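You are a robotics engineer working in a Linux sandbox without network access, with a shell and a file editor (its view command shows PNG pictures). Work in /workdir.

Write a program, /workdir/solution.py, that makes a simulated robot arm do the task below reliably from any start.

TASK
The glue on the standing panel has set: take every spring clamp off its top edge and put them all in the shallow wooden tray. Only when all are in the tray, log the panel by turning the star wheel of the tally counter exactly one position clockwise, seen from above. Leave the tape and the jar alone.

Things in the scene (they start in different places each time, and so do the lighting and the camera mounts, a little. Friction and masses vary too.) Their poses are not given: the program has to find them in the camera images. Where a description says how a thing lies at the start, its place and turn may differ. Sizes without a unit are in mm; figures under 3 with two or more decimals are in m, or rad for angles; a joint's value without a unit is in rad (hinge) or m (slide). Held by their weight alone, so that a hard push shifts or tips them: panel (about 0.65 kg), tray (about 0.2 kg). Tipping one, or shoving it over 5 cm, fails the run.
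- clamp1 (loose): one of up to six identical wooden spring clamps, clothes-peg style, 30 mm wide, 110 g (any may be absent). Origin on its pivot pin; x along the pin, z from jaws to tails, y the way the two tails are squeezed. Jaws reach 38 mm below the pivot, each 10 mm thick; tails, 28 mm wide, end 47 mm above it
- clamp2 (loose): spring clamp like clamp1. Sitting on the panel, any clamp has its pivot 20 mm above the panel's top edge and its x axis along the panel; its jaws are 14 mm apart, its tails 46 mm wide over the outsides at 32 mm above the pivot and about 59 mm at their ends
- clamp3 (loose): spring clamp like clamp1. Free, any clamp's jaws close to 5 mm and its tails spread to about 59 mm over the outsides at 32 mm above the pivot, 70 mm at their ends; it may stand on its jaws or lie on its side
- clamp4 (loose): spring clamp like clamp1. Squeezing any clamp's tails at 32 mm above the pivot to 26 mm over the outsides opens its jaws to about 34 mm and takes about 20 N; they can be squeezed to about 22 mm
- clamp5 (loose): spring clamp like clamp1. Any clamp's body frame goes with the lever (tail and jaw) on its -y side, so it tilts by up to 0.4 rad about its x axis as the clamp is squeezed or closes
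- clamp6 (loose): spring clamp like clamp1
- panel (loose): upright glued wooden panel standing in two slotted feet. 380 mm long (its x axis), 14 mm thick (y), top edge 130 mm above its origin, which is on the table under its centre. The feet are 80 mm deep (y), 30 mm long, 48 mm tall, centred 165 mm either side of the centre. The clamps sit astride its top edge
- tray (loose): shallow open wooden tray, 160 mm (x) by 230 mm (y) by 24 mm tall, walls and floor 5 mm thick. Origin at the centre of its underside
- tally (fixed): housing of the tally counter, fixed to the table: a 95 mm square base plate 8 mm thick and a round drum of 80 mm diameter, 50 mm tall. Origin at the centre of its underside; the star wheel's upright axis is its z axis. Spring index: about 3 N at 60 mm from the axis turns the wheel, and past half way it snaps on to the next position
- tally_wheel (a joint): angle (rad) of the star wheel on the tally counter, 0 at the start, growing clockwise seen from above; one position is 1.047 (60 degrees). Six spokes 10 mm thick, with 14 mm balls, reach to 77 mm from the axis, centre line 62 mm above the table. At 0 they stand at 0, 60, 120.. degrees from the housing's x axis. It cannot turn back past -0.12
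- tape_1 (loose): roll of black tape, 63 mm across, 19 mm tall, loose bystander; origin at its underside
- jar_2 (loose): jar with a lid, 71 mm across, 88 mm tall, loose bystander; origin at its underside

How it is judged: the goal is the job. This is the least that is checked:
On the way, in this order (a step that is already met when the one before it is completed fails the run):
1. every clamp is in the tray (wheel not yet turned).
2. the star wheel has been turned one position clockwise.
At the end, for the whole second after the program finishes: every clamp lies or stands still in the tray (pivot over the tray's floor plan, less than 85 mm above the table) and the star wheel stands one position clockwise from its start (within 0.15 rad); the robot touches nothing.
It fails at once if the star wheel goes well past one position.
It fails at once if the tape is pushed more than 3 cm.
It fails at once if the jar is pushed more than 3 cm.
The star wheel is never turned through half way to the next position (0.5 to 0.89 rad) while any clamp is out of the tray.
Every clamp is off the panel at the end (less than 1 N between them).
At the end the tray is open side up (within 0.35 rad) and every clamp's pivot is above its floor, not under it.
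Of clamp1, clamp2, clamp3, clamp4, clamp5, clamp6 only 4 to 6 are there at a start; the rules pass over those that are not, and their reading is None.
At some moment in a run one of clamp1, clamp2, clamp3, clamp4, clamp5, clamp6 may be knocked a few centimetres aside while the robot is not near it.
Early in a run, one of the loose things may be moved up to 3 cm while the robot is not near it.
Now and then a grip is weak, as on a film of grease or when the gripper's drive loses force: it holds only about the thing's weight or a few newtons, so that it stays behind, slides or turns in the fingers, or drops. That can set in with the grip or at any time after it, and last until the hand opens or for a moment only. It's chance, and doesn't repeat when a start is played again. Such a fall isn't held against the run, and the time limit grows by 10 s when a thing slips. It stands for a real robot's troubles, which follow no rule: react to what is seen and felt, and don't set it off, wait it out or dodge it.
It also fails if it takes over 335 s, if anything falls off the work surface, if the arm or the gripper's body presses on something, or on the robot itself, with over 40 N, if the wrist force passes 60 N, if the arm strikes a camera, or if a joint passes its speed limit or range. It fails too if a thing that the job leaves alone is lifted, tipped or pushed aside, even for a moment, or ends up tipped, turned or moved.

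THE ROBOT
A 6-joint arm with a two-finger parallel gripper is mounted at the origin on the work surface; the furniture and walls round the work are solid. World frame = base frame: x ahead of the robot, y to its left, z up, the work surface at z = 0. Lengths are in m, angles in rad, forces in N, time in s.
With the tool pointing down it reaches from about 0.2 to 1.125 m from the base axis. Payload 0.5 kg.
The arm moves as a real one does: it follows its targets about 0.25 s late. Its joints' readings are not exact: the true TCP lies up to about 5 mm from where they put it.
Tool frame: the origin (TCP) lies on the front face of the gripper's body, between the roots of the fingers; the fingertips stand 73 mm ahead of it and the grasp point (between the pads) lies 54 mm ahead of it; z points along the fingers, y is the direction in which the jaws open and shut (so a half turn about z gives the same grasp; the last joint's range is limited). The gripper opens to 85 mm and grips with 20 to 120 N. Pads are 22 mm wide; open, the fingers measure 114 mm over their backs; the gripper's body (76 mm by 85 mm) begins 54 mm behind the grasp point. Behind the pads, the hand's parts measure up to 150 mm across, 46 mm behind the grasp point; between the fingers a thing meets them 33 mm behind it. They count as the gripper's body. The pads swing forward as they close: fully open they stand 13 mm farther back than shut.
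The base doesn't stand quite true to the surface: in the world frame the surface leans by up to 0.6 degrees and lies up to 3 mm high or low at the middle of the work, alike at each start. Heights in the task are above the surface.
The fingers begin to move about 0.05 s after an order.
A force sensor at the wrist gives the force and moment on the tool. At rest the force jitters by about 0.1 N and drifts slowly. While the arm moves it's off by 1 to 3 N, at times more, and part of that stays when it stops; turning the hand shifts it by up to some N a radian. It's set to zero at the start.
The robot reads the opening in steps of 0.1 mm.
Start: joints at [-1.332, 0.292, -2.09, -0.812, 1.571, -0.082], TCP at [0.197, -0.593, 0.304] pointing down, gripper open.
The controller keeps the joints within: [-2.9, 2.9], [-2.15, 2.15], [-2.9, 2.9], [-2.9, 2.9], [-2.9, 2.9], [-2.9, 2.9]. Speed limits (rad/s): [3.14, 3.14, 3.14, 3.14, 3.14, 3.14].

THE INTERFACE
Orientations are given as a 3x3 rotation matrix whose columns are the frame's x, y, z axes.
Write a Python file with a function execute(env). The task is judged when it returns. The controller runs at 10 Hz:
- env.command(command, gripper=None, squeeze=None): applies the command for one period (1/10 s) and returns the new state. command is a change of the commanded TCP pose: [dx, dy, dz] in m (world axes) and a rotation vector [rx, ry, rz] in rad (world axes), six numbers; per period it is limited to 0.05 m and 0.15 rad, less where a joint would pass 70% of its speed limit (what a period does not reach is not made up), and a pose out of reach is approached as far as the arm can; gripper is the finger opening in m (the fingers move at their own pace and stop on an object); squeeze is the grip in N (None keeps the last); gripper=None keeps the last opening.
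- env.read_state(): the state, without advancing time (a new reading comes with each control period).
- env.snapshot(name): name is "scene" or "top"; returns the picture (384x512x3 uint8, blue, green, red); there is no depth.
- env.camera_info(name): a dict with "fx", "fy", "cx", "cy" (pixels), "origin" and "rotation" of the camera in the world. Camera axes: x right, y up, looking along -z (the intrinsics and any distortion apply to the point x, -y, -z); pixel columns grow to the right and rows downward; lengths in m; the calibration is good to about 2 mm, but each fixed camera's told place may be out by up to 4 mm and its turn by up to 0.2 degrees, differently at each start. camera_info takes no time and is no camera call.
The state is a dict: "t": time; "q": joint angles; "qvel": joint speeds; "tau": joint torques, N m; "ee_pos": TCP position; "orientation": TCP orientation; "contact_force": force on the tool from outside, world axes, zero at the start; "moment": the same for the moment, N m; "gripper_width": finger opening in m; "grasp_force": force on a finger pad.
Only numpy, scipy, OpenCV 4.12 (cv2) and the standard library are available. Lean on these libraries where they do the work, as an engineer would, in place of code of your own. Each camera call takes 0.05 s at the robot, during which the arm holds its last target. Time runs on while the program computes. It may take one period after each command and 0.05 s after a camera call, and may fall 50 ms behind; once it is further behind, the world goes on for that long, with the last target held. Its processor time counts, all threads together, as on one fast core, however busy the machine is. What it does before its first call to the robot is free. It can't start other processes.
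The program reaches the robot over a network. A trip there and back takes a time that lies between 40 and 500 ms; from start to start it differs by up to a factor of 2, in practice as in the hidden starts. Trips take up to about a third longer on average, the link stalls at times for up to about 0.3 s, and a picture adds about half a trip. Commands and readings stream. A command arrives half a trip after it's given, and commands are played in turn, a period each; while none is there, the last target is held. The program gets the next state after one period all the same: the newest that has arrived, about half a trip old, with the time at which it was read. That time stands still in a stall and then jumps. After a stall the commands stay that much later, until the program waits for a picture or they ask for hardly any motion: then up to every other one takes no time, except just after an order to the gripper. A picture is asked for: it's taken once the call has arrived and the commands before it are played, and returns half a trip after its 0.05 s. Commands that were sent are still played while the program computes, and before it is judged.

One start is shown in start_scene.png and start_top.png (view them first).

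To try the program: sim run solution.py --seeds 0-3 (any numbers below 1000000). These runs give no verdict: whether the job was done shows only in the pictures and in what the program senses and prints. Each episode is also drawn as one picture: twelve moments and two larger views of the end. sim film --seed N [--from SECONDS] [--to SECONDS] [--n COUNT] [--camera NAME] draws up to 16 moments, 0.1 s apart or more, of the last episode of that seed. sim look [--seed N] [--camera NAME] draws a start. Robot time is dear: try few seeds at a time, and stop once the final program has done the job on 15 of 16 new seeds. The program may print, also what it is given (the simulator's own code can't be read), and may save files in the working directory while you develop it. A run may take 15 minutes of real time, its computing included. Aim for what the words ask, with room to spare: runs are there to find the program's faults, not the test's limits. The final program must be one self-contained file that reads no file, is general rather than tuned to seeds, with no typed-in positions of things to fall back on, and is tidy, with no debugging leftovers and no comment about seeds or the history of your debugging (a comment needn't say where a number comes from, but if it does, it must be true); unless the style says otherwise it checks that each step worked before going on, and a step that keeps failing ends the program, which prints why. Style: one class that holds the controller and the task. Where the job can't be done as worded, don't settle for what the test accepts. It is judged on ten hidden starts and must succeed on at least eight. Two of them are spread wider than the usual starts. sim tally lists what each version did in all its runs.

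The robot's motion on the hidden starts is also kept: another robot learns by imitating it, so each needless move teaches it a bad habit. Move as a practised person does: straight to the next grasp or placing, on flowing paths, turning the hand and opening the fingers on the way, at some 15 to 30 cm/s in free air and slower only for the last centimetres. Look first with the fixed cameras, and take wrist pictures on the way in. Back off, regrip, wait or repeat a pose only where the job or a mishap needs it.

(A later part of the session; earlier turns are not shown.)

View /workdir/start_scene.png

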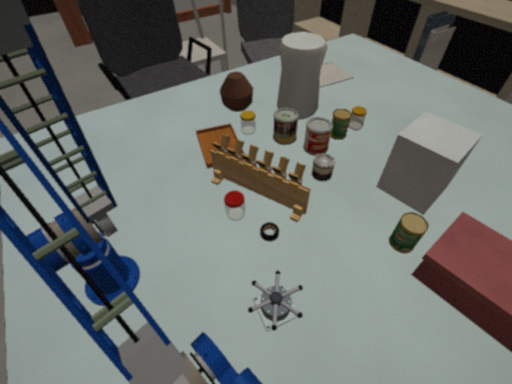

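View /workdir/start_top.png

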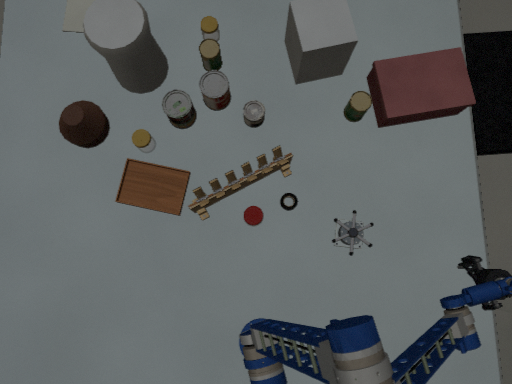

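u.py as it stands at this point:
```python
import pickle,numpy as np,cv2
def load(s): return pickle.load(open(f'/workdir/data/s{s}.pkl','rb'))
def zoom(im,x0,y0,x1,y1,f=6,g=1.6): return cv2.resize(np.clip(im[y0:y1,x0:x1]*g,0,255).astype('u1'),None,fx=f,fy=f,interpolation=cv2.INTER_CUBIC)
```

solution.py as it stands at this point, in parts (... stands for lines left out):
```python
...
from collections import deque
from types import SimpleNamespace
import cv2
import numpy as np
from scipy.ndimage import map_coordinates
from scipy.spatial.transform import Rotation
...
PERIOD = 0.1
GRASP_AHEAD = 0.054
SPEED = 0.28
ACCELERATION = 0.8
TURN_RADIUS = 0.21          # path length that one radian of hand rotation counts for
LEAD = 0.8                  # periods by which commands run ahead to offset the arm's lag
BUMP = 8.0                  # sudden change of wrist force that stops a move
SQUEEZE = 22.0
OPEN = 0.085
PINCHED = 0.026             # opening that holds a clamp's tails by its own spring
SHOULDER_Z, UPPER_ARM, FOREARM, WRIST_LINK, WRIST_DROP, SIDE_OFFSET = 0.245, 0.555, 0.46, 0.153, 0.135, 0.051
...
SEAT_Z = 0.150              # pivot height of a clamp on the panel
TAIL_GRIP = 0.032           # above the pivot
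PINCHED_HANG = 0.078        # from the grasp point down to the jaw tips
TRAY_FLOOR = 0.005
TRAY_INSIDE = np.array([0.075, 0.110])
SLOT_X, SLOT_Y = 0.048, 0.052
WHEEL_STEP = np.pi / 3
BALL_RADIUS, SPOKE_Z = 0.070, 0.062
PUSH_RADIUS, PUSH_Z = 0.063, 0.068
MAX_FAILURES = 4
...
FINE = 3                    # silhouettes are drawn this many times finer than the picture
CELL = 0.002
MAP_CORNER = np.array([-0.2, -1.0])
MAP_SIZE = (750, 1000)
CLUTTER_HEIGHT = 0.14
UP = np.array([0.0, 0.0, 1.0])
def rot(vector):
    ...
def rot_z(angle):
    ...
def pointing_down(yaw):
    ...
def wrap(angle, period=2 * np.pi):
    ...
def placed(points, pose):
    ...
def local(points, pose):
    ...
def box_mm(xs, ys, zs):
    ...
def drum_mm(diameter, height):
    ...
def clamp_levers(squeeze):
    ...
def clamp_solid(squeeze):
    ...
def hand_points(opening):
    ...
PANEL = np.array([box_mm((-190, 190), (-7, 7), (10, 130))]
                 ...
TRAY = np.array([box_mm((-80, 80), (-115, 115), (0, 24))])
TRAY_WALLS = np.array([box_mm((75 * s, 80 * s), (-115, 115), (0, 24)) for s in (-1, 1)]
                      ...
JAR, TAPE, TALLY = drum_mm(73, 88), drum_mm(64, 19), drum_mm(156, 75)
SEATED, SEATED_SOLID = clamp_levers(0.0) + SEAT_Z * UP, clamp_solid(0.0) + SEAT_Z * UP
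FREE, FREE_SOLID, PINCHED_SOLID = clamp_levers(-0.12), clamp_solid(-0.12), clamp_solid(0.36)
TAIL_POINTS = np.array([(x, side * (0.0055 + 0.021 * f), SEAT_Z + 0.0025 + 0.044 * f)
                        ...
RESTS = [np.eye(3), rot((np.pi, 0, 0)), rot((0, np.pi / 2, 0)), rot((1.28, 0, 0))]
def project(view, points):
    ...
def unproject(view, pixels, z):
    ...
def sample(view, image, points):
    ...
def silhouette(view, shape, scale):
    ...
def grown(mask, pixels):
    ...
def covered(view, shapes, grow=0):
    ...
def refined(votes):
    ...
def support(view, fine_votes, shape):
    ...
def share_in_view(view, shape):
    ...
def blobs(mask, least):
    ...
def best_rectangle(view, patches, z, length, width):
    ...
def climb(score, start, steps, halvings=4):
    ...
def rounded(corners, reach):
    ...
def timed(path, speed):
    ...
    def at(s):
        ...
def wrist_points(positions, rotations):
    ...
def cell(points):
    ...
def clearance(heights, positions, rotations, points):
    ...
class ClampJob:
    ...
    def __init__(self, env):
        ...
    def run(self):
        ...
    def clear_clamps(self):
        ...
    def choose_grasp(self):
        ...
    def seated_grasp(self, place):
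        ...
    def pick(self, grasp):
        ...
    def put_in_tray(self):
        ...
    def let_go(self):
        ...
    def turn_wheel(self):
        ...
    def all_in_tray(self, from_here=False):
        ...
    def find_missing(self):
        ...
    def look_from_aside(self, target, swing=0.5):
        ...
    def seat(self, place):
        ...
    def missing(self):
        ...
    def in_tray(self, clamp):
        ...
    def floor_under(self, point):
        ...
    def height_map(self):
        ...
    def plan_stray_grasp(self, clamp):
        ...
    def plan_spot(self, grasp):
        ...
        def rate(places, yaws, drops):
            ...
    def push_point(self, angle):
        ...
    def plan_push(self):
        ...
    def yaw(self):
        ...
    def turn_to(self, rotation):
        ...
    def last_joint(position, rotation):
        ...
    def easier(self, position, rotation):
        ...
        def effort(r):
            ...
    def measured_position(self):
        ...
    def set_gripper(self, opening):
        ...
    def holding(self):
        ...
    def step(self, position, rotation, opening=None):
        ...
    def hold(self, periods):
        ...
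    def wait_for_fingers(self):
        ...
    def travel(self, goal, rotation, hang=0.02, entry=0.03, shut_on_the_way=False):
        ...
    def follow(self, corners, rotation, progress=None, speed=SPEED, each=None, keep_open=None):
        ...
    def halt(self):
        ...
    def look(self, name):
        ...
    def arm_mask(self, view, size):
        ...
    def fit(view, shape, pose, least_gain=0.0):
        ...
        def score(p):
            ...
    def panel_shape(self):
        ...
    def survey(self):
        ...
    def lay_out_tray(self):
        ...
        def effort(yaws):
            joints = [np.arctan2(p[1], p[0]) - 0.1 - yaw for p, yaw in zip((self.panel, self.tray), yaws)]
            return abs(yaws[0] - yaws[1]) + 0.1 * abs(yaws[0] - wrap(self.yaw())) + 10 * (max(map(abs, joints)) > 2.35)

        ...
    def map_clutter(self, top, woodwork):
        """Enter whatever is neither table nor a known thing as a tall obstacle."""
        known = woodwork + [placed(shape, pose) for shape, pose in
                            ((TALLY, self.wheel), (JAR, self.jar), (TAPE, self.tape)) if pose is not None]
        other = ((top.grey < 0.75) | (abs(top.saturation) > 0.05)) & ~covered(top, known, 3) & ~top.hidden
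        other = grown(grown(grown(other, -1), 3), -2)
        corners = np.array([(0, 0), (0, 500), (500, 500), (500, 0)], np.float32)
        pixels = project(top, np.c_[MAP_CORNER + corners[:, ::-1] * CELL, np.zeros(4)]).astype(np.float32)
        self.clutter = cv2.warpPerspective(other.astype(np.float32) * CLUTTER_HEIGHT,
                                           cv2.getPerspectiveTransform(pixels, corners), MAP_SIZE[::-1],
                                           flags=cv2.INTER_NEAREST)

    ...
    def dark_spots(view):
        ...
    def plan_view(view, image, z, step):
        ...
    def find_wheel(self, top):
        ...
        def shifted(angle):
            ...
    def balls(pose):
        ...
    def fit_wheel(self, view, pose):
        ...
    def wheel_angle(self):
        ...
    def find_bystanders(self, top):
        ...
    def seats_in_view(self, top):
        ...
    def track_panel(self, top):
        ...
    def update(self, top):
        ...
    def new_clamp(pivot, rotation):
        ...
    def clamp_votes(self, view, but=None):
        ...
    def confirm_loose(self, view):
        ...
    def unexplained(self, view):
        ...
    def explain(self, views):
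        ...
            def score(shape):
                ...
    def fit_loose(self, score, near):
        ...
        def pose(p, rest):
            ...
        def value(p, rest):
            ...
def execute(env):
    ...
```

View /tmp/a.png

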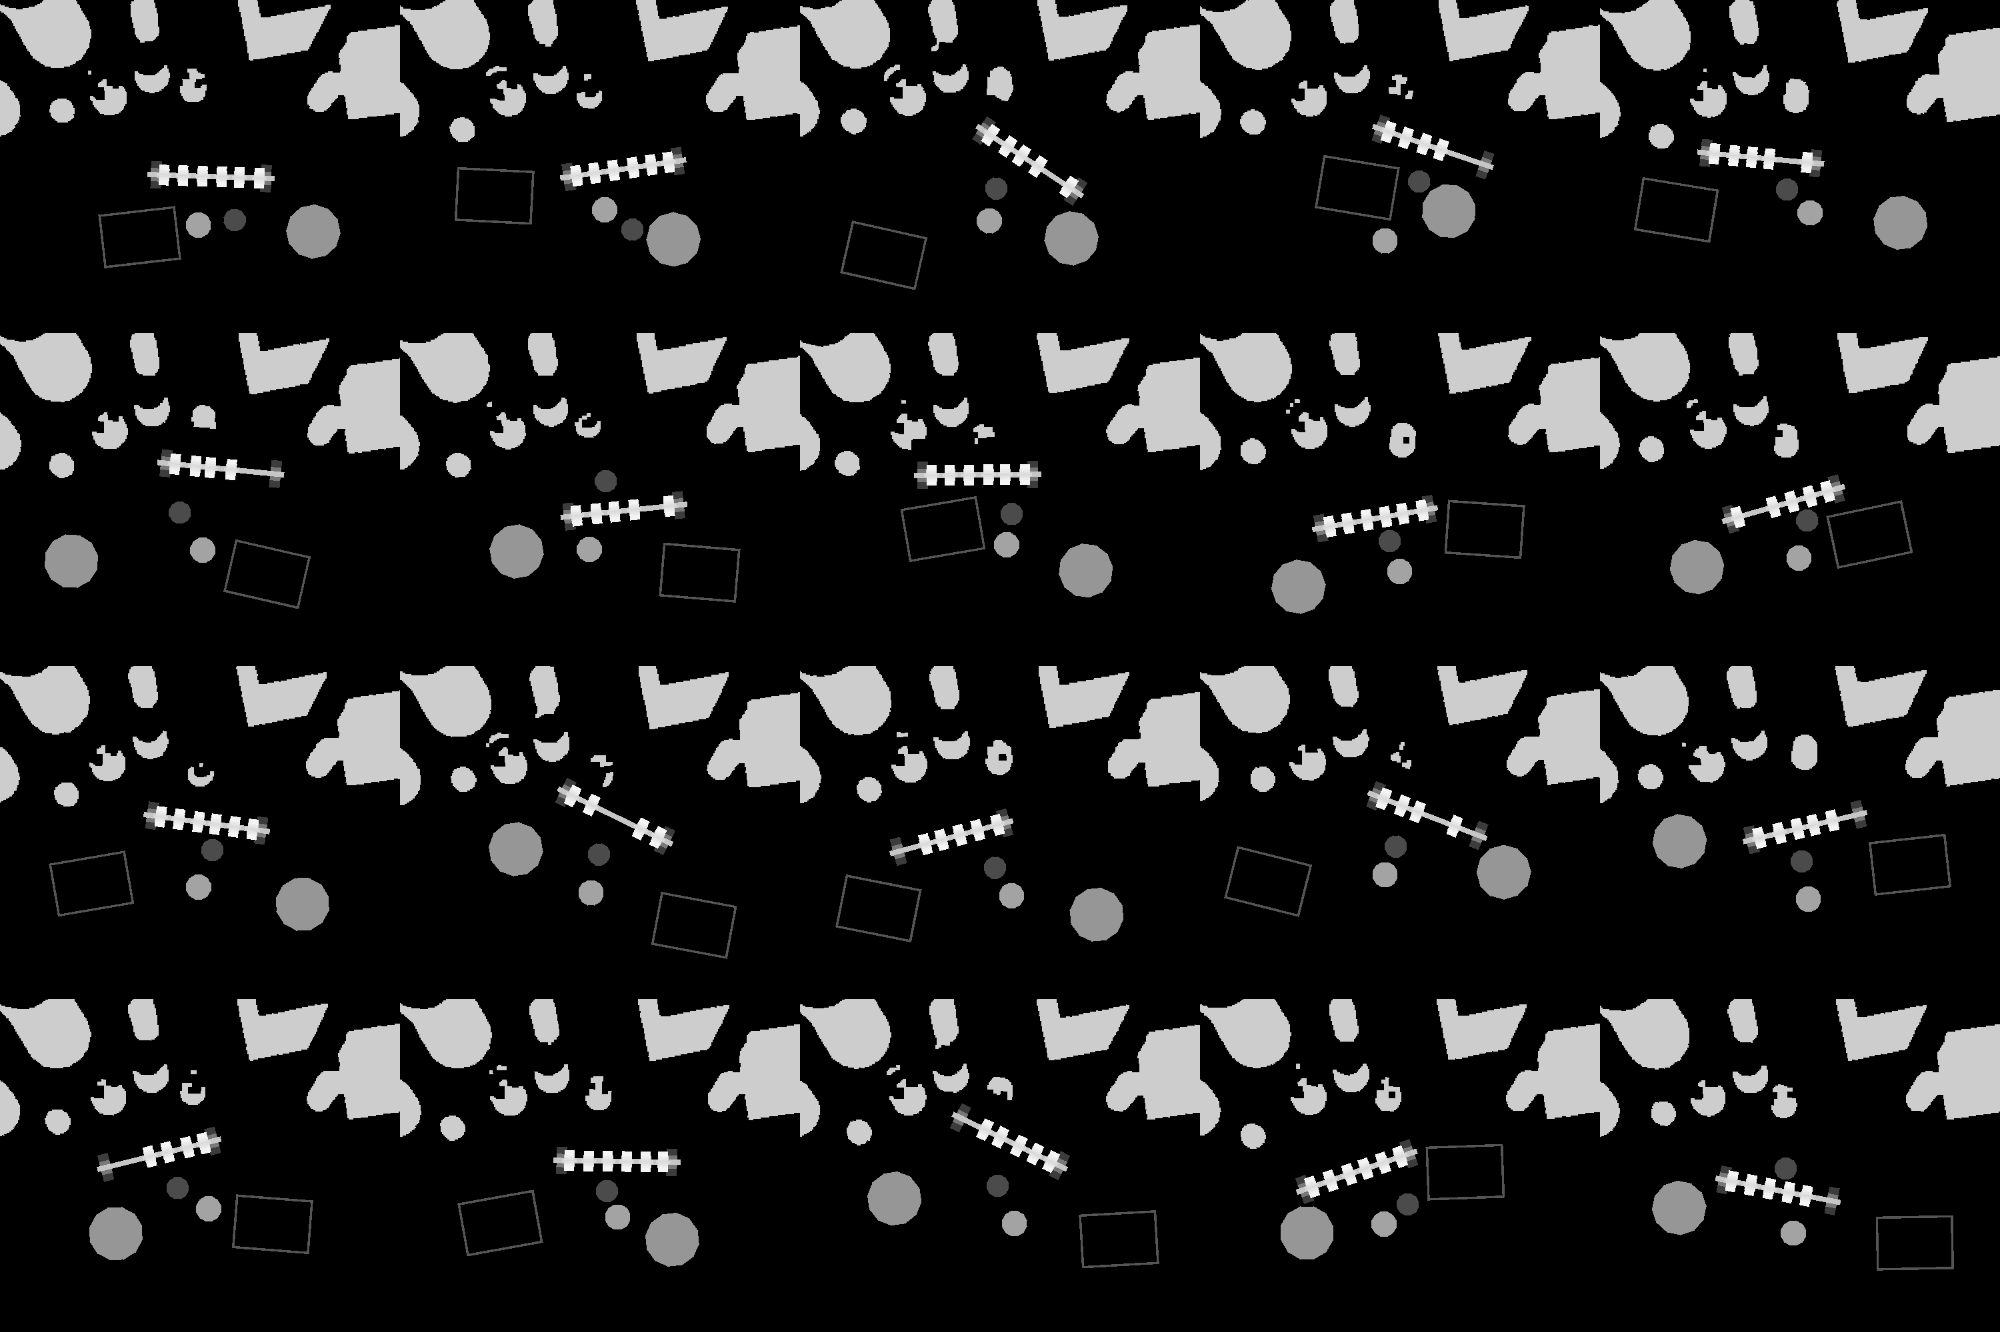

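```bash
cd /workdir; sed -i 's/abs(top.saturation) > 0.05/abs(top.saturation) > 0.028/; s/+ 0.1 \* abs(yaws\[0\]/+ 0.25 * abs(yaws[0]/' solution.py
cat > go.sh <<'E'
cd /workdir; cat solution.py dbg.py $2 rec.py > dev.py; sim run dev.py --seeds $1 | tee /tmp/last.txt
E
bash go.sh 0-1
```

```text
seed 0: ran (49.13 s, 0.13 s of it while the program computed)
  peaks (forces smoothed over 0.04 s; joint_speed as a share of its limit): {'wrist_N': 41.47, 'joint_speed': 0.27}
  printed:
    wheel [ 403.5 -340.8  208.8] jar [423.1   3.6   0. ] tape [ 438.  -105.2    0. ] shift [-1.   0.8 -0. ]
    0.3 survey panel [568.5 -34.1  88.1] tray [386.8 179.8 186.5] seated [-144.7  -84.8  -32.    25.9   84.1  140.6]
    5.4 update panel [568.5 -34.1  88.1] tray [386.8 179.8 186.5] seated [-144.7  -84.8  -32.1   25.9   84.1]
    9.2 update panel [568.5 -34.1  88.1] tray [386.8 179.8 186.5] seated [-144.8  -84.8  -32.    25.9   84.1] [0, -52, 45]
    12.5 update panel [568.5 -34.1  88.1] tray [386.8 179.8 186.5] seated [-144.7  -84.8  -32.1   25.9] *[5, -48, 45]
    16.7 update panel [568.5 -34.1  88.1] tray [386.8 179.8 186.5] seated [-144.7  -84.8  -32.2   26. ] [5, -48, 45] [51, -57, 45]
    20.0 update panel [568.5 -34.1  88.1] tray [386.8 179.8 186.5] seated [-144.7  -84.8  -32.2] *[5, -48, 45] *[50, -58, 45]
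    24.1 update panel [568.5 -34.1  88.1] tray [386.8 179.8 186.5] seated [-144.7  -84.8  -32.1] [5, -48, 45] [50, -58, 45] [-48, -52, 45]
    27.6 update panel [568.5 -34.1  88.1] tray [386.8 179.8 186.5] seated [-144.7  -84.8] *[5, -47, 45] *[50, -58, 45] *[-49, -52, 45]
    31.7 update panel [568.5 -34.1  88.1] tray [386.8 179.8 186.5] seated [-144.7  -84.8] *[5, -47, 45] [50, -58, 45] *[-49, -52, 45] [48, 52, 45]
    35.1 update panel [568.5 -34.1  88.1] tray [386.8 179.8 186.5] seated [-144.7] *[5, -47, 45] *[50, -58, 45] *[-49, -52, 45] *[47, 50, 45]
    39.2 update panel [568.5 -34.1  88.1] tray [386.8 179.8 186.5] seated [-144.7] *[5, -47, 45] [50, -58, 45] *[-49, -52, 45] [47, 50, 45] [-6, 52, 45]
    42.5 update panel [568.5 -34.1  88.1] tray [386.8 179.8 186.5] seated [] *[5, -48, 45] *[50, -58, 45] *[-49, -52, 45] *[47, 50, 45] *[-7, 50, 45]
    46.5 update panel [568.5 -34.1  88.1] tray [386.8 179.8 186.5] seated [] *[5, -48, 45] [50, -58, 45] *[-49, -52, 45] [47, 50, 45] [-7, 50, 45] [-54, 52, 45]
    47.7 bump [448.4 136.9  85.7]
    stopped: the fingers met something between the wheel's spokes
    REC 028fcd
seed 1: ran (55.45 s, 0.28 s of it while the program computed)
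  peaks (forces smoothed over 0.04 s; joint_speed as a share of its limit): {'wrist_N': 3.37, 'joint_speed': 0.23}
  printed:
    wheel [ 380.  -221.5  268. ] jar [468.5 -15.2   0. ] tape [409.  -98.5   0. ] shift [ 3.  -1.5 -0. ]
    0.4 survey panel [591.4 -70.4  98.3] tray [510.7 315.5 177.1] seated [-137.9  -85.3  -30.4   28.9   86.7  141.2]
    5.5 update panel [591.4 -70.4  98.3] tray [510.7 315.5 177.1] seated [-137.8  -85.2  -30.3   29.    86.7]
    9.4 update panel [591.4 -70.4  98.3] tray [510.7 315.5 177.1] seated [-137.9  -85.2  -30.3   28.9   86.7] [0, -52, 45]
    12.6 update panel [591.4 -70.4  98.3] tray [510.7 315.5 177.1] seated [-137.8  -85.2  -30.3   28.9] *[0, -53, 45]
    16.7 update panel [591.4 -70.4  98.3] tray [510.7 315.5 177.1] seated [-137.9  -85.3  -30.3   28.9] [0, -53, 45] [51, -52, 45]
    20.2 update panel [591.4 -70.4  98.3] tray [510.7 315.5 177.1] seated [-137.9  -85.2  -30.3] *[0, -53, 45] *[52, -52, 45]
    24.5 update panel [591.4 -70.4  98.3] tray [510.7 315.5 177.1] seated [-137.8  -85.2  -30.3] [0, -53, 45] [52, -52, 45] [-51, -52, 45]
    28.1 update panel [591.4 -70.4  98.3] tray [510.7 315.5 177.1] seated [-137.9  -85.2] *[0, -53, 45] *[52, -52, 45] *[-53, -52, 45]
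    32.1 update panel [591.4 -70.4  98.3] tray [510.7 315.5 177.1] seated [-137.8  -85.2] [0, -53, 45] *[52, -52, 45] *[-51, -51, 45] [48, 52, 45]
    35.8 update panel [591.4 -70.4  98.3] tray [510.7 315.5 177.1] seated [-137.8] *[0, -53, 45] *[52, -52, 45] *[-53, -52, 45] *[49, 54, 45]
    40.1 update panel [591.4 -70.4  98.3] tray [510.7 315.5 177.1] seated [-137.9] *[0, -53, 45] *[52, -52, 45] [-53, -52, 45] [49, 54, 45] [-3, 52, 45]
    43.9 update panel [591.4 -70.4  98.3] tray [510.7 315.5 177.1] seated [] *[-1, -54, 45] *[52, -52, 45] *[-43, -70, 45] *[49, 54, 45] *[-2, 53, 45]
    47.9 update panel [591.4 -70.4  98.3] tray [510.7 315.5 177.1] seated [] *[-1, -54, 45] *[52, -52, 45] *[-42, -70, 45] [49, 54, 45] [-2, 53, 45] [-51, 52, 45]
    51.0 update panel [591.4 -70.4  98.3] tray [510.7 315.5 177.1] seated [] *[-1, -54, 45] *[52, -52, 45] *[-41, -69, 45] *[49, 54, 45] *[-2, 53, 45] *[-54, 52, 45]
      wheel -0.006249999999999978 misses [ 0.   1.5 -0.7  1.5  1.9  1.5 -0.7  0.  -1.1  0.8  2.2  1.5]
    54.0 update panel [591.4 -70.4  98.3] tray [510.7 315.5 177.1] seated [] *[-1, -54, 45] *[52, -52, 45] *[-42, -70, 45] *[49, 54, 45] *[-2, 53, 45] *[-54, 51, 45]
    done: 6 clamps in the tray, wheel turned one position
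    REC d3cfe3
seed 0 drawn, picture: /workdir/pics/film_23_0.png
seed 1 drawn, picture: /workdir/pics/film_23_1.png
2 run
```

```bash
cd /workdir; cat > lg.py <<'E'
import sys
from u import *
r=pickle.load(open(f'data/run_{sys.argv[1]}.pkl','rb'));a,b=map(float,sys.argv[2:4])
np.set_printoptions(precision=1,suppress=True,linewidth=200)
for c,g,sq,s in r['log']:
  R=s['orientation']
  if a<s['t']<b: print('%.2f'%s['t'],(s['ee_pos']+.054*R[:,2])*1e3,'yaw %.2f'%np.arctan2(R[1,0],R[0,0]),'v %.0f w %.2f'%(np.linalg.norm(c[:3])*1e4,np.linalg.norm(c[3:])*10),'g %.0f %.1f %.1f'%(g*1e3,s['gripper_width']*1e3,s['grasp_force']),s['contact_force'])
E
python3 lg.py 028fcd 39 49
```

View /workdir/pics/film_23_1.png

```text
39.27 [402.8 132.2  82.1] yaw 0.11 v 0 w 0.00 g 80 79.9 0.0 [-4.5 -2.  -0.3]
39.37 [402.6 132.2  81.1] yaw 0.11 v 154 w 0.01 g 85 79.9 0.0 [-4.4 -2.2  0.1]
39.47 [402.6 132.2  80.9] yaw 0.11 v 184 w 0.11 g 85 84.8 0.0 [-4.1 -2.2  0.2]
39.57 [400.3 131.7  82.8] yaw 0.11 v 193 w 0.32 g 85 84.9 0.0 [-4.6 -2.  -1. ]
39.67 [397.9 131.3  92.1] yaw 0.11 v 178 w 0.55 g 85 84.9 0.0 [-4.8 -2.3 -0.3]
39.77 [398.8 129.6 105.7] yaw 0.10 v 180 w 0.77 g 85 84.9 0.0 [-4.9 -2.2 -0.2]
39.86 [401.9 125.2 119. ] yaw 0.07 v 198 w 0.90 g 85 84.9 0.0 [-4.4 -1.8  0.1]
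39.97 [407.4 116.1 132.9] yaw 0.02 v 202 w 0.92 g 85 84.9 0.0 [-4.9 -1.5  0.1]
40.07 [413.8 104.4 143.4] yaw -0.05 v 202 w 0.92 g 85 84.9 0.0 [-4.9 -1.2 -0.2]
40.17 [421.3  90.6 152.2] yaw -0.13 v 202 w 0.92 g 85 84.9 0.0 [-3.8 -0.8  0.3]
40.27 [429.5  75.5 160.3] yaw -0.21 v 202 w 0.92 g 85 84.9 0.0 [-4.7 -0.2  0.4]
40.37 [438.   59.7 167.8] yaw -0.30 v 202 w 0.92 g 85 84.9 0.0 [-3.8 -0.6  0. ]
40.47 [446.7  43.6 175.2] yaw -0.39 v 202 w 0.92 g 85 84.9 0.0 [-2.4 -0.2 -0.2]
40.57 [455.4  27.3 182.5] yaw -0.48 v 202 w 0.92 g 85 84.9 0.0 [-2.8 -0.6 -0.1]
40.67 [464.2  11.  189.7] yaw -0.57 v 202 w 0.92 g 85 84.9 0.0 [-2.4 -1.1 -0.3]
40.77 [473.1  -5.5 197. ] yaw -0.66 v 202 w 0.92 g 85 84.9 0.0 [-2.3 -0.1 -0.1]
40.87 [481.9 -21.9 204.2] yaw -0.76 v 202 w 0.92 g 85 84.9 0.0 [-2.1  0.3 -0.1]
40.97 [490.8 -38.4 211.4] yaw -0.85 v 200 w 0.93 g 85 84.9 0.0 [-1.3 -0.5 -0.4]
41.07 [499.7 -54.9 218.6] yaw -0.94 v 197 w 0.94 g 85 84.9 0.0 [-1.4 -0.2  0.1]
41.17 [508.6 -71.5 226.4] yaw -1.03 v 195 w 0.95 g 85 84.9 0.0 [-1.   0.3 -0.2]
41.27 [517.6 -88.3 235. ] yaw -1.13 v 180 w 0.88 g 85 84.9 0.0 [-0.1 -0.2  0.3]
41.37 [ 526.8 -105.1  241.3] yaw -1.22 v 154 w 0.72 g 85 84.9 0.0 [-0.3  0.3 -0.2]
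41.47 [ 535.5 -121.5  244.4] yaw -1.31 v 141 w 0.50 g 85 84.9 0.0 [ 0.6 -0.3 -0.5]
41.57 [ 543.5 -136.7  244.6] yaw -1.39 v 151 w 0.28 g 85 84.9 0.0 [ 1.  -1.   0.8]
41.67 [ 549.5 -149.3  240.2] yaw -1.46 v 128 w 0.10 g 85 84.9 0.0 [ 1.  -0.7  0.2]
41.77 [ 554.3 -158.9  232.1] yaw -1.51 v 94 w 0.02 g 85 84.9 0.0 [0.7 0.  0.5]
41.87 [ 557.7 -165.7  221.8] yaw -1.55 v 66 w 0.00 g 85 84.9 0.0 [ 0.7 -0.3  0.7]
41.97 [ 560.5 -171.1  211.7] yaw -1.57 v 46 w 0.00 g 85 84.9 0.0 [ 1.1 -0.9 -0.4]
42.07 [ 563.  -175.2  203.5] yaw -1.59 v 37 w 0.00 g 85 84.9 0.0 [1.9 0.2 0.2]
42.17 [ 565.1 -178.   197.4] yaw -1.60 v 7 w 0.00 g 85 84.9 0.0 [ 1.5 -0.7 -0. ]
42.27 [ 566.2 -179.6  192.5] yaw -1.60 v 0 w 0.00 g 85 84.9 0.0 [ 1.7 -0.5  0.4]
42.37 [ 565.4 -179.8  188.3] yaw -1.60 v 0 w 0.00 g 26 84.9 0.0 [ 1.3 -0.4 -0.1]
42.65 [ 564.  -179.6  183.9] yaw -1.60 v 0 w 0.00 g 26 52.3 8.4 [ 1.3 -0.7 -1.2]
42.75 [ 563.6 -179.5  183.2] yaw -1.60 v 0 w 0.00 g 26 37.0 11.6 [ 1.  -0.1 -1.6]
42.85 [ 563.7 -179.5  183.1] yaw -1.60 v 0 w 0.00 g 26 26.3 13.4 [ 1.4 -0.4 -1.2]
42.95 [ 563.7 -179.5  183.2] yaw -1.60 v 148 w 0.01 g 26 26.3 13.4 [ 1.5 -0.2 -0.8]
43.05 [ 563.7 -179.5  183.2] yaw -1.60 v 163 w 0.13 g 26 26.3 13.4 [ 1.5 -0.3 -1.3]
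43.15 [ 561.5 -178.6  183.1] yaw -1.60 v 148 w 0.32 g 26 26.3 13.3 [ 1.8 -0.2 -2.6]
43.25 [ 559.6 -177.9  191.2] yaw -1.60 v 132 w 0.53 g 26 26.3 13.4 [ 1.1 -0.5 -2. ]
43.35 [ 559.7 -177.2  205.7] yaw -1.59 v 154 w 0.77 g 26 26.3 13.4 [ 1.2 -0.3 -0.8]
43.45 [ 559.  -172.2  219.5] yaw -1.55 v 181 w 0.92 g 26 26.3 13.4 [ 1.4 -0.5 -1.1]
43.55 [ 558.7 -163.7  230.9] yaw -1.50 v 186 w 0.95 g 26 26.3 13.4 [ 1.2 -0.4 -1.4]
43.65 [ 556.2 -151.6  237.8] yaw -1.44 v 186 w 0.95 g 26 26.3 13.4 [ 1.3 -0.5 -0.9]
43.75 [ 550.9 -136.6  240.3] yaw -1.36 v 186 w 0.95 g 26 26.3 13.4 [ 0.1 -0.2 -0.7]
43.85 [ 544.8 -120.1  241.2] yaw -1.27 v 186 w 0.95 g 26 26.3 13.4 [-0.  -0.1 -0.9]
43.88 [ 543.2 -115.8  241.3] yaw -1.25 v 186 w 0.95 g 26 26.3 13.4 [ 0.7 -0.8 -0.8]
44.05 [532.4 -86.5 241.5] yaw -1.09 v 186 w 0.95 g 26 26.3 13.4 [-1.  -0.1 -1. ]
44.15 [528.  -74.5 241.7] yaw -1.03 v 187 w 0.94 g 26 26.3 13.4 [-0.6  0.4 -0.8]
44.25 [523.9 -62.7 241.7] yaw -0.96 v 188 w 0.94 g 26 26.3 13.4 [-0.1 -0.  -1.4]
44.35 [519.1 -48.6 241.2] yaw -0.88 v 189 w 0.94 g 26 26.3 13.4 [-2.3 -0.1 -2. ]
44.45 [513.6 -32.9 239.9] yaw -0.80 v 189 w 0.94 g 26 26.3 13.4 [-2.2  1.7 -1.6]
44.55 [507.9 -16.3 237.7] yaw -0.71 v 189 w 0.94 g 26 26.3 13.4 [-1.9 -0.7 -1.4]
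44.65 [502.    0.7 234.5] yaw -0.62 v 189 w 0.94 g 26 26.3 13.4 [-1.7 -1.5 -0.9]
44.75 [496.   17.9 230.8] yaw -0.53 v 189 w 0.94 g 26 26.3 13.4 [-2.9 -0.5 -2.3]
44.85 [489.9  35.2 227.1] yaw -0.43 v 178 w 0.87 g 26 26.3 13.4 [-3.3  0.2 -1.5]
44.95 [483.9  52.6 224. ] yaw -0.34 v 157 w 0.66 g 26 26.3 13.4 [-2.8 -0.4 -2.3]
45.05 [478.   69.9 221.6] yaw -0.25 v 162 w 0.44 g 26 26.3 13.4 [-3.5 -2.2 -0.5]
45.15 [472.4  86.7 218.4] yaw -0.16 v 196 w 0.23 g 26 26.3 13.4 [-4.9 -1.8 -0.7]
45.25 [467.2 101.9 212.6] yaw -0.08 v 214 w 0.05 g 26 26.3 13.4 [-4.2 -0.9 -0.7]
45.35 [463.1 114.4 203.7] yaw -0.01 v 174 w 0.00 g 26 26.3 13.4 [-4.  -2.  -0.6]
45.45 [460.4 123.7 190.9] yaw 0.04 v 125 w 0.00 g 26 26.3 13.4 [-4.9 -2.3 -1.5]
45.55 [458.7 129.8 174.3] yaw 0.07 v 89 w 0.00 g 26 26.3 13.4 [-5.1 -2.7 -1.3]
45.65 [457.7 133.1 156.6] yaw 0.09 v 63 w 0.00 g 26 26.3 13.4 [-4.4 -1.5 -2. ]
45.75 [457.  134.8 140.2] yaw 0.10 v 44 w 0.00 g 26 26.3 13.4 [-4.7 -1.5 -1.8]
45.85 [456.6 135.6 126.6] yaw 0.10 v 35 w 0.00 g 26 26.3 13.4 [-3.8 -2.6 -1.5]
45.95 [456.4 136.  116. ] yaw 0.11 v 7 w 0.00 g 26 26.3 13.4 [-4.3 -2.5 -1.8]
46.05 [455.9 136.3 107.6] yaw 0.11 v 23 w 0.00 g 80 26.3 13.4 [-4.  -2.8 -1.5]
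46.15 [457.3 137.3 102.9] yaw 0.11 v 23 w 0.00 g 80 26.3 12.1 [-8.1 -2.9 22.9]
46.25 [458.1 137.7  99.6] yaw 0.11 v 23 w 0.00 g 80 32.2 10.9 [-7.2 -2.6 20.4]
46.64 [451.7 136.8  83.8] yaw 0.11 v 0 w 0.00 g 80 79.9 0.0 [-4.2 -2.3  0. ]
46.74 [450.8 137.1  81.9] yaw 0.11 v 153 w 0.00 g 80 79.9 0.0 [-4.8 -2.4  0. ]
46.84 [450.5 137.3  81.3] yaw 0.11 v 175 w 0.01 g 80 79.9 0.0 [-4.2 -1.9  0.2]
46.94 [448.4 136.9  82.7] yaw 0.11 v 172 w 0.02 g 80 79.9 0.0 [-4.4 -1.9 -1.2]
47.04 [446.5 136.6  91.8] yaw 0.12 v 211 w 0.00 g 0 79.9 0.0 [-4.5 -2.1 -0.2]
47.14 [445.5 134.6 103.1] yaw 0.12 v 211 w 0.00 g 0 73.1 0.0 [-4.7 -2.3  1.3]
47.24 [446.  133.6 106.6] yaw 0.12 v 0 w 0.00 g 0 58.9 0.1 [-4.2 -2.5 -1.3]
47.34 [451.  137.7 107.4] yaw 0.12 v 0 w 0.00 g 0 43.9 20.6 [-15.7   7.8  41.8]
47.44 [451.8 135.9 101.3] yaw 0.12 v 0 w 0.00 g 0 28.2 0.0 [-4.4 -1.  -0.3]
47.54 [451.5 135.6  94.9] yaw 0.12 v 0 w 0.00 g 0 12.9 0.0 [-4.5 -2.2 -0.5]
47.64 [451.3 135.5  91.4] yaw 0.12 v 0 w 0.00 g 0 0.3 0.3 [-4.3 -1.8  0.5]
47.74 [450.4 135.3  89.2] yaw 0.11 v 0 w 0.00 g 0 -0.0 0.2 [-4.5 -1.8  0.5]
```

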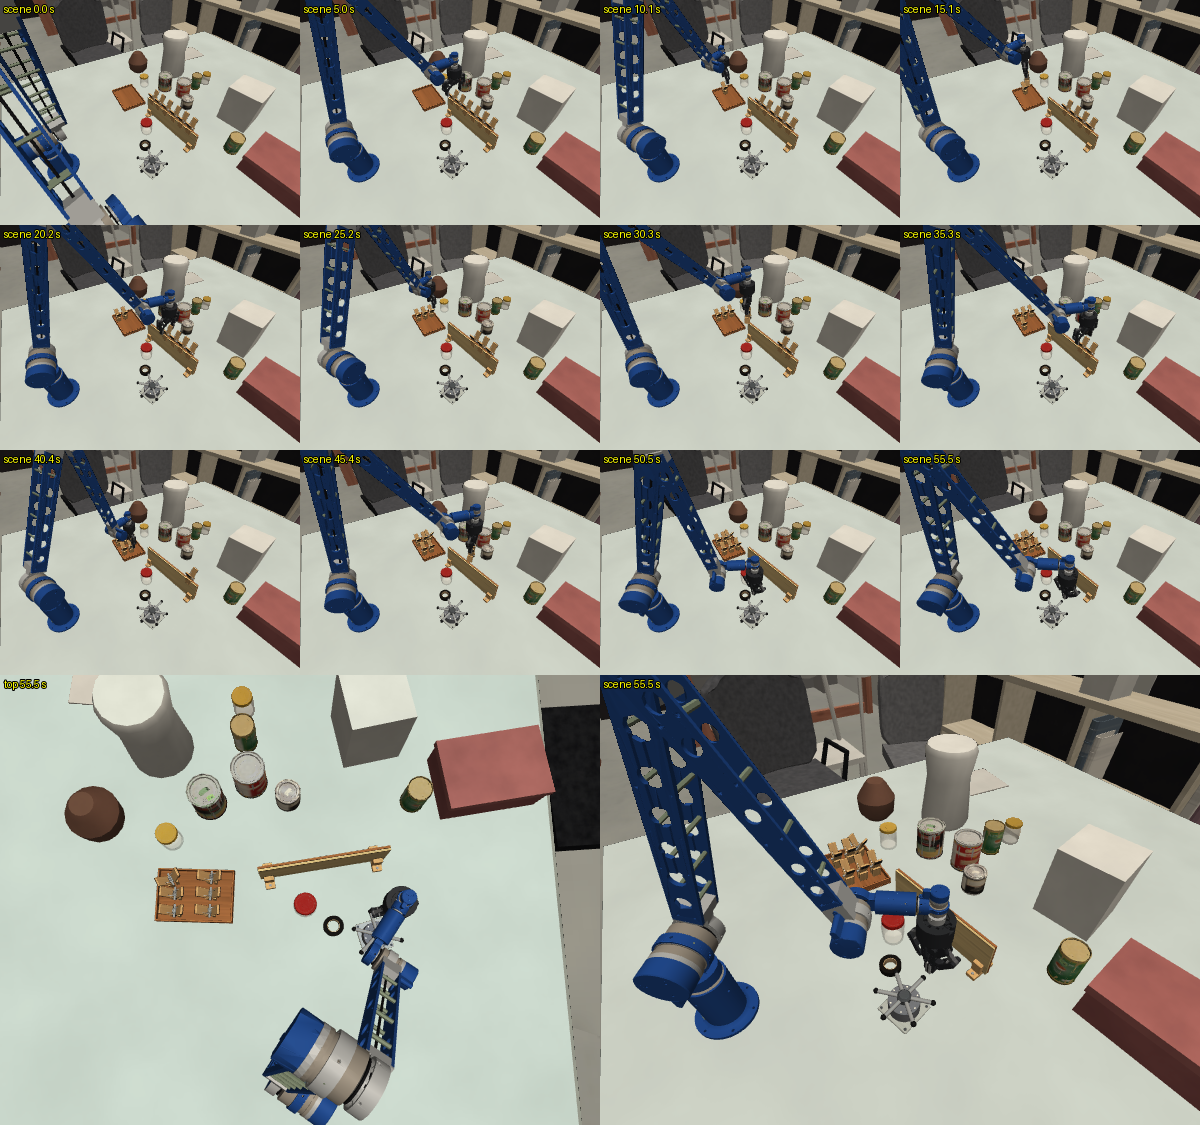

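```bash
cd /workdir; python3 - <<'E'
from u import *
np.set_printoptions(precision=3,suppress=True,linewidth=200)
from scipy.signal import lfilter
def ik(P):
    r=np.sqrt(P[:,0]**2+P[:,1]**2-.0512**2);q1=np.arctan2(P[:,1],P[:,0])-np.arctan2(.0512,r)
    x=r-.153;z=P[:,2]-.1096;q3=-np.arccos((x*x+z*z-.555**2-.46**2)/(2*.555*.46))
    q2=np.arctan2(x,z)+np.arctan2(.46*np.sin(q3),.555+.46*np.cos(q3));return np.c_[q1,q2,q3,np.pi/2-q2+q3]
for f in('exp1','run_d3cfe3'):
  r=pickle.load(open(f'data/{f}.pkl','rb'))
  Q=np.array([s['q'] for *_,s in r['log']]);P=np.array([s['ee_pos'] for *_,s in r['log']]);T=np.array([s['t'] for *_,s in r['log']])
  U=np.cumsum([c[:3] for c,*_ in r['log']],0)+[.19694,-.59249,.30275];QU=ik(U)
  for k in range(4):
    X=[];Y=[]
    for i in range(8,len(T)):
      if np.allclose(np.diff(T[i-8:i+1]),.1,atol=.012):
        dP=np.diff(Q[i-7:i+1,k]);dU=np.diff(QU[i-7:i+1,k]);X.append(np.r_[dP[-2],dU[::-1][1:5]]);Y.append(dP[-1])
    X=np.array(X);c=np.linalg.lstsq(X,Y,rcond=None)[0];print(f,k,c,'lag %.2f'%((c[0]+c[1:]@np.arange(1,5))/(1-c[0])),np.std(X@c-Y))
  if f=='exp1':
    QM=ik(P)
    for i in np.where((T>11.0)&(T<13.3)|(T>15.8)&(T<17))[0]: print('%.2f'%T[i],QU[i,1:],(QM[i,1:3]-QU[i,1:3]),Q[i,3]-QU[i,3],'tilt %.4f'%(Q[i,1]-Q[i,2]+Q[i,3]-np.pi/2),(P[i]-U[i])*1e3)
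E
```

```text
exp1 0 [ 0.585 -0.02   0.286  0.302 -0.152] lag 3.45 0.0006316700129178092
exp1 1 [ 0.661  0.026  0.167  0.329 -0.184] lag 3.75 0.0011392463442367795
exp1 2 [ 0.54  -0.028  0.453 -0.067  0.11 ] lag 3.60 0.0007534559024077243
exp1 3 [ 0.595  0.071  0.217  0.136 -0.018] lag 3.55 0.0012660048899852227
11.05 [ 0.126 -2.413 -0.968] [-0.004  0.029] 0.04082547256187807 tilt -0.0037 [ 19.04  -13.892   9.152]
11.15 [ 0.126 -2.414 -0.969] [-0.004  0.023] 0.03439376044588727 tilt -0.0038 [14.199 -9.69   7.394]
11.25 [ 0.139 -2.419 -0.988] [-0.017  0.023] 0.047245133437955666 tilt -0.0038 [ 9.684 -5.79  11.591]
11.35 [ 0.175 -2.434 -1.038] [-0.053  0.033] 0.0918336476229481 tilt -0.0048 [ 6.415 -3.074 25.776]
11.45 [ 0.228 -2.452 -1.11 ] [-0.106  0.047] 0.15391532272846098 tilt -0.0083 [ 3.751 -1.787 46.322]
11.55 [ 0.293 -2.47  -1.192] [-0.164  0.059] 0.21473033408260567 tilt -0.0144 [ 2.371 -1.053 67.249]
11.65 [ 0.361 -2.485 -1.275] [-0.206  0.062] 0.25971962240413204 tilt -0.0143 [ 1.881 -0.619 80.264]
11.75 [ 0.423 -2.494 -1.347] [-0.227  0.057] 0.27646986300148435 tilt -0.0143 [ 2.16  -0.202 84.914]
11.85 [ 0.468 -2.499 -1.397] [-0.219  0.046] 0.2597496244066986 tilt -0.0138 [ 2.61   0.115 79.468]
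11.95 [ 0.486 -2.501 -1.415] [-0.178  0.033] 0.20784005009744289 tilt -0.0126 [ 2.864  0.269 63.084]
12.05 [ 0.486 -2.501 -1.415] [-0.121  0.021] 0.14241443302217327 tilt -0.0109 [ 2.774  0.236 42.298]
12.15 [ 0.486 -2.501 -1.415] [-0.074  0.013] 0.09143278440447111 tilt -0.0089 [ 2.34   0.041 25.83 ]
12.25 [ 0.486 -2.501 -1.415] [-0.044  0.008] 0.058523321472063516 tilt -0.0078 [ 1.888 -0.147 15.322]
12.35 [ 0.486 -2.501 -1.415] [-0.027  0.005] 0.039459121143395004 tilt -0.0073 [ 1.477 -0.246  9.282]
12.45 [ 0.486 -2.501 -1.415] [-0.017  0.003] 0.029502730056956583 tilt -0.0060 [ 1.046 -0.402  5.741]
12.95 [ 0.489 -2.501 -1.419] [-0.007  0.   ] 0.022958876591898214 tilt -0.0028 [ 0.259 -0.689  2.387]
13.05 [ 0.492 -2.501 -1.422] [-0.01  0.  ] 0.0257976317933708 tilt -0.0027 [ 0.24  -0.695  3.241]
13.15 [ 0.495 -2.501 -1.425] [-0.012  0.001] 0.027737888455156456 tilt -0.0027 [ 0.241 -0.688  3.879]
13.25 [ 0.497 -2.501 -1.428] [-0.013  0.001] 0.028852308610341826 tilt -0.0026 [ 0.223 -0.702  4.183]
16.02 [ 0.508 -2.502 -1.44 ] [ 0.014 -0.002] 0.0025761617339921106 tilt -0.0015 [-0.205 -0.468 -4.629]
16.12 [ 0.465 -2.499 -1.393] [ 0.057 -0.005] -0.04296858551028482 tilt -0.0004 [ -0.342  -0.528 -19.306]
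16.23 [ 0.403 -2.491 -1.324] [ 0.121 -0.015] -0.10313165994635853 tilt 0.0071 [ -1.355  -0.976 -41.02 ]
16.32 [ 0.333 -2.479 -1.241] [ 0.175 -0.03 ] -0.16248674771710436 tilt 0.0125 [ -2.612  -1.518 -60.674]
16.40 [ 0.262 -2.462 -1.154] [ 0.219 -0.048] -0.22088655426965742 tilt 0.0151 [ -3.806  -2.033 -78.392]
16.52 [ 0.199 -2.443 -1.071] [ 0.22 -0.06] -0.2335305741696052 tilt 0.0160 [ -3.707  -1.987 -82.186]
16.62 [ 0.149 -2.423 -1.001] [ 0.209 -0.068] -0.234927190243428 tilt 0.0146 [ -2.939  -1.651 -82.182]
16.72 [ 0.116 -2.409 -0.954] [ 0.187 -0.07 ] -0.21657178146652645 tilt 0.0140 [ -2.508  -1.467 -76.747]
16.82 [ 0.104 -2.403 -0.937] [ 0.135 -0.058] -0.157056240851829 tilt 0.0129 [ -2.118  -1.295 -58.411]
16.93 [ 0.105 -2.403 -0.937] [ 0.085 -0.042] -0.0947803631512052 tilt 0.0113 [ -3.122   0.3   -38.6  ]
run_d3cfe3 0 [ 0.507 -0.038  0.287  0.213  0.032] lag 3.67 0.0004571009009632143
run_d3cfe3 1 [ 0.597 -0.021  0.165  0.338 -0.081] lag 3.95 0.0010515477017634025
run_d3cfe3 2 [0.534 0.062 0.138 0.113 0.164] lag 4.00 0.0010952572033316624
run_d3cfe3 3 [0.544 0.004 0.252 0.147 0.052] lag 3.73 0.0009144029223237959
```

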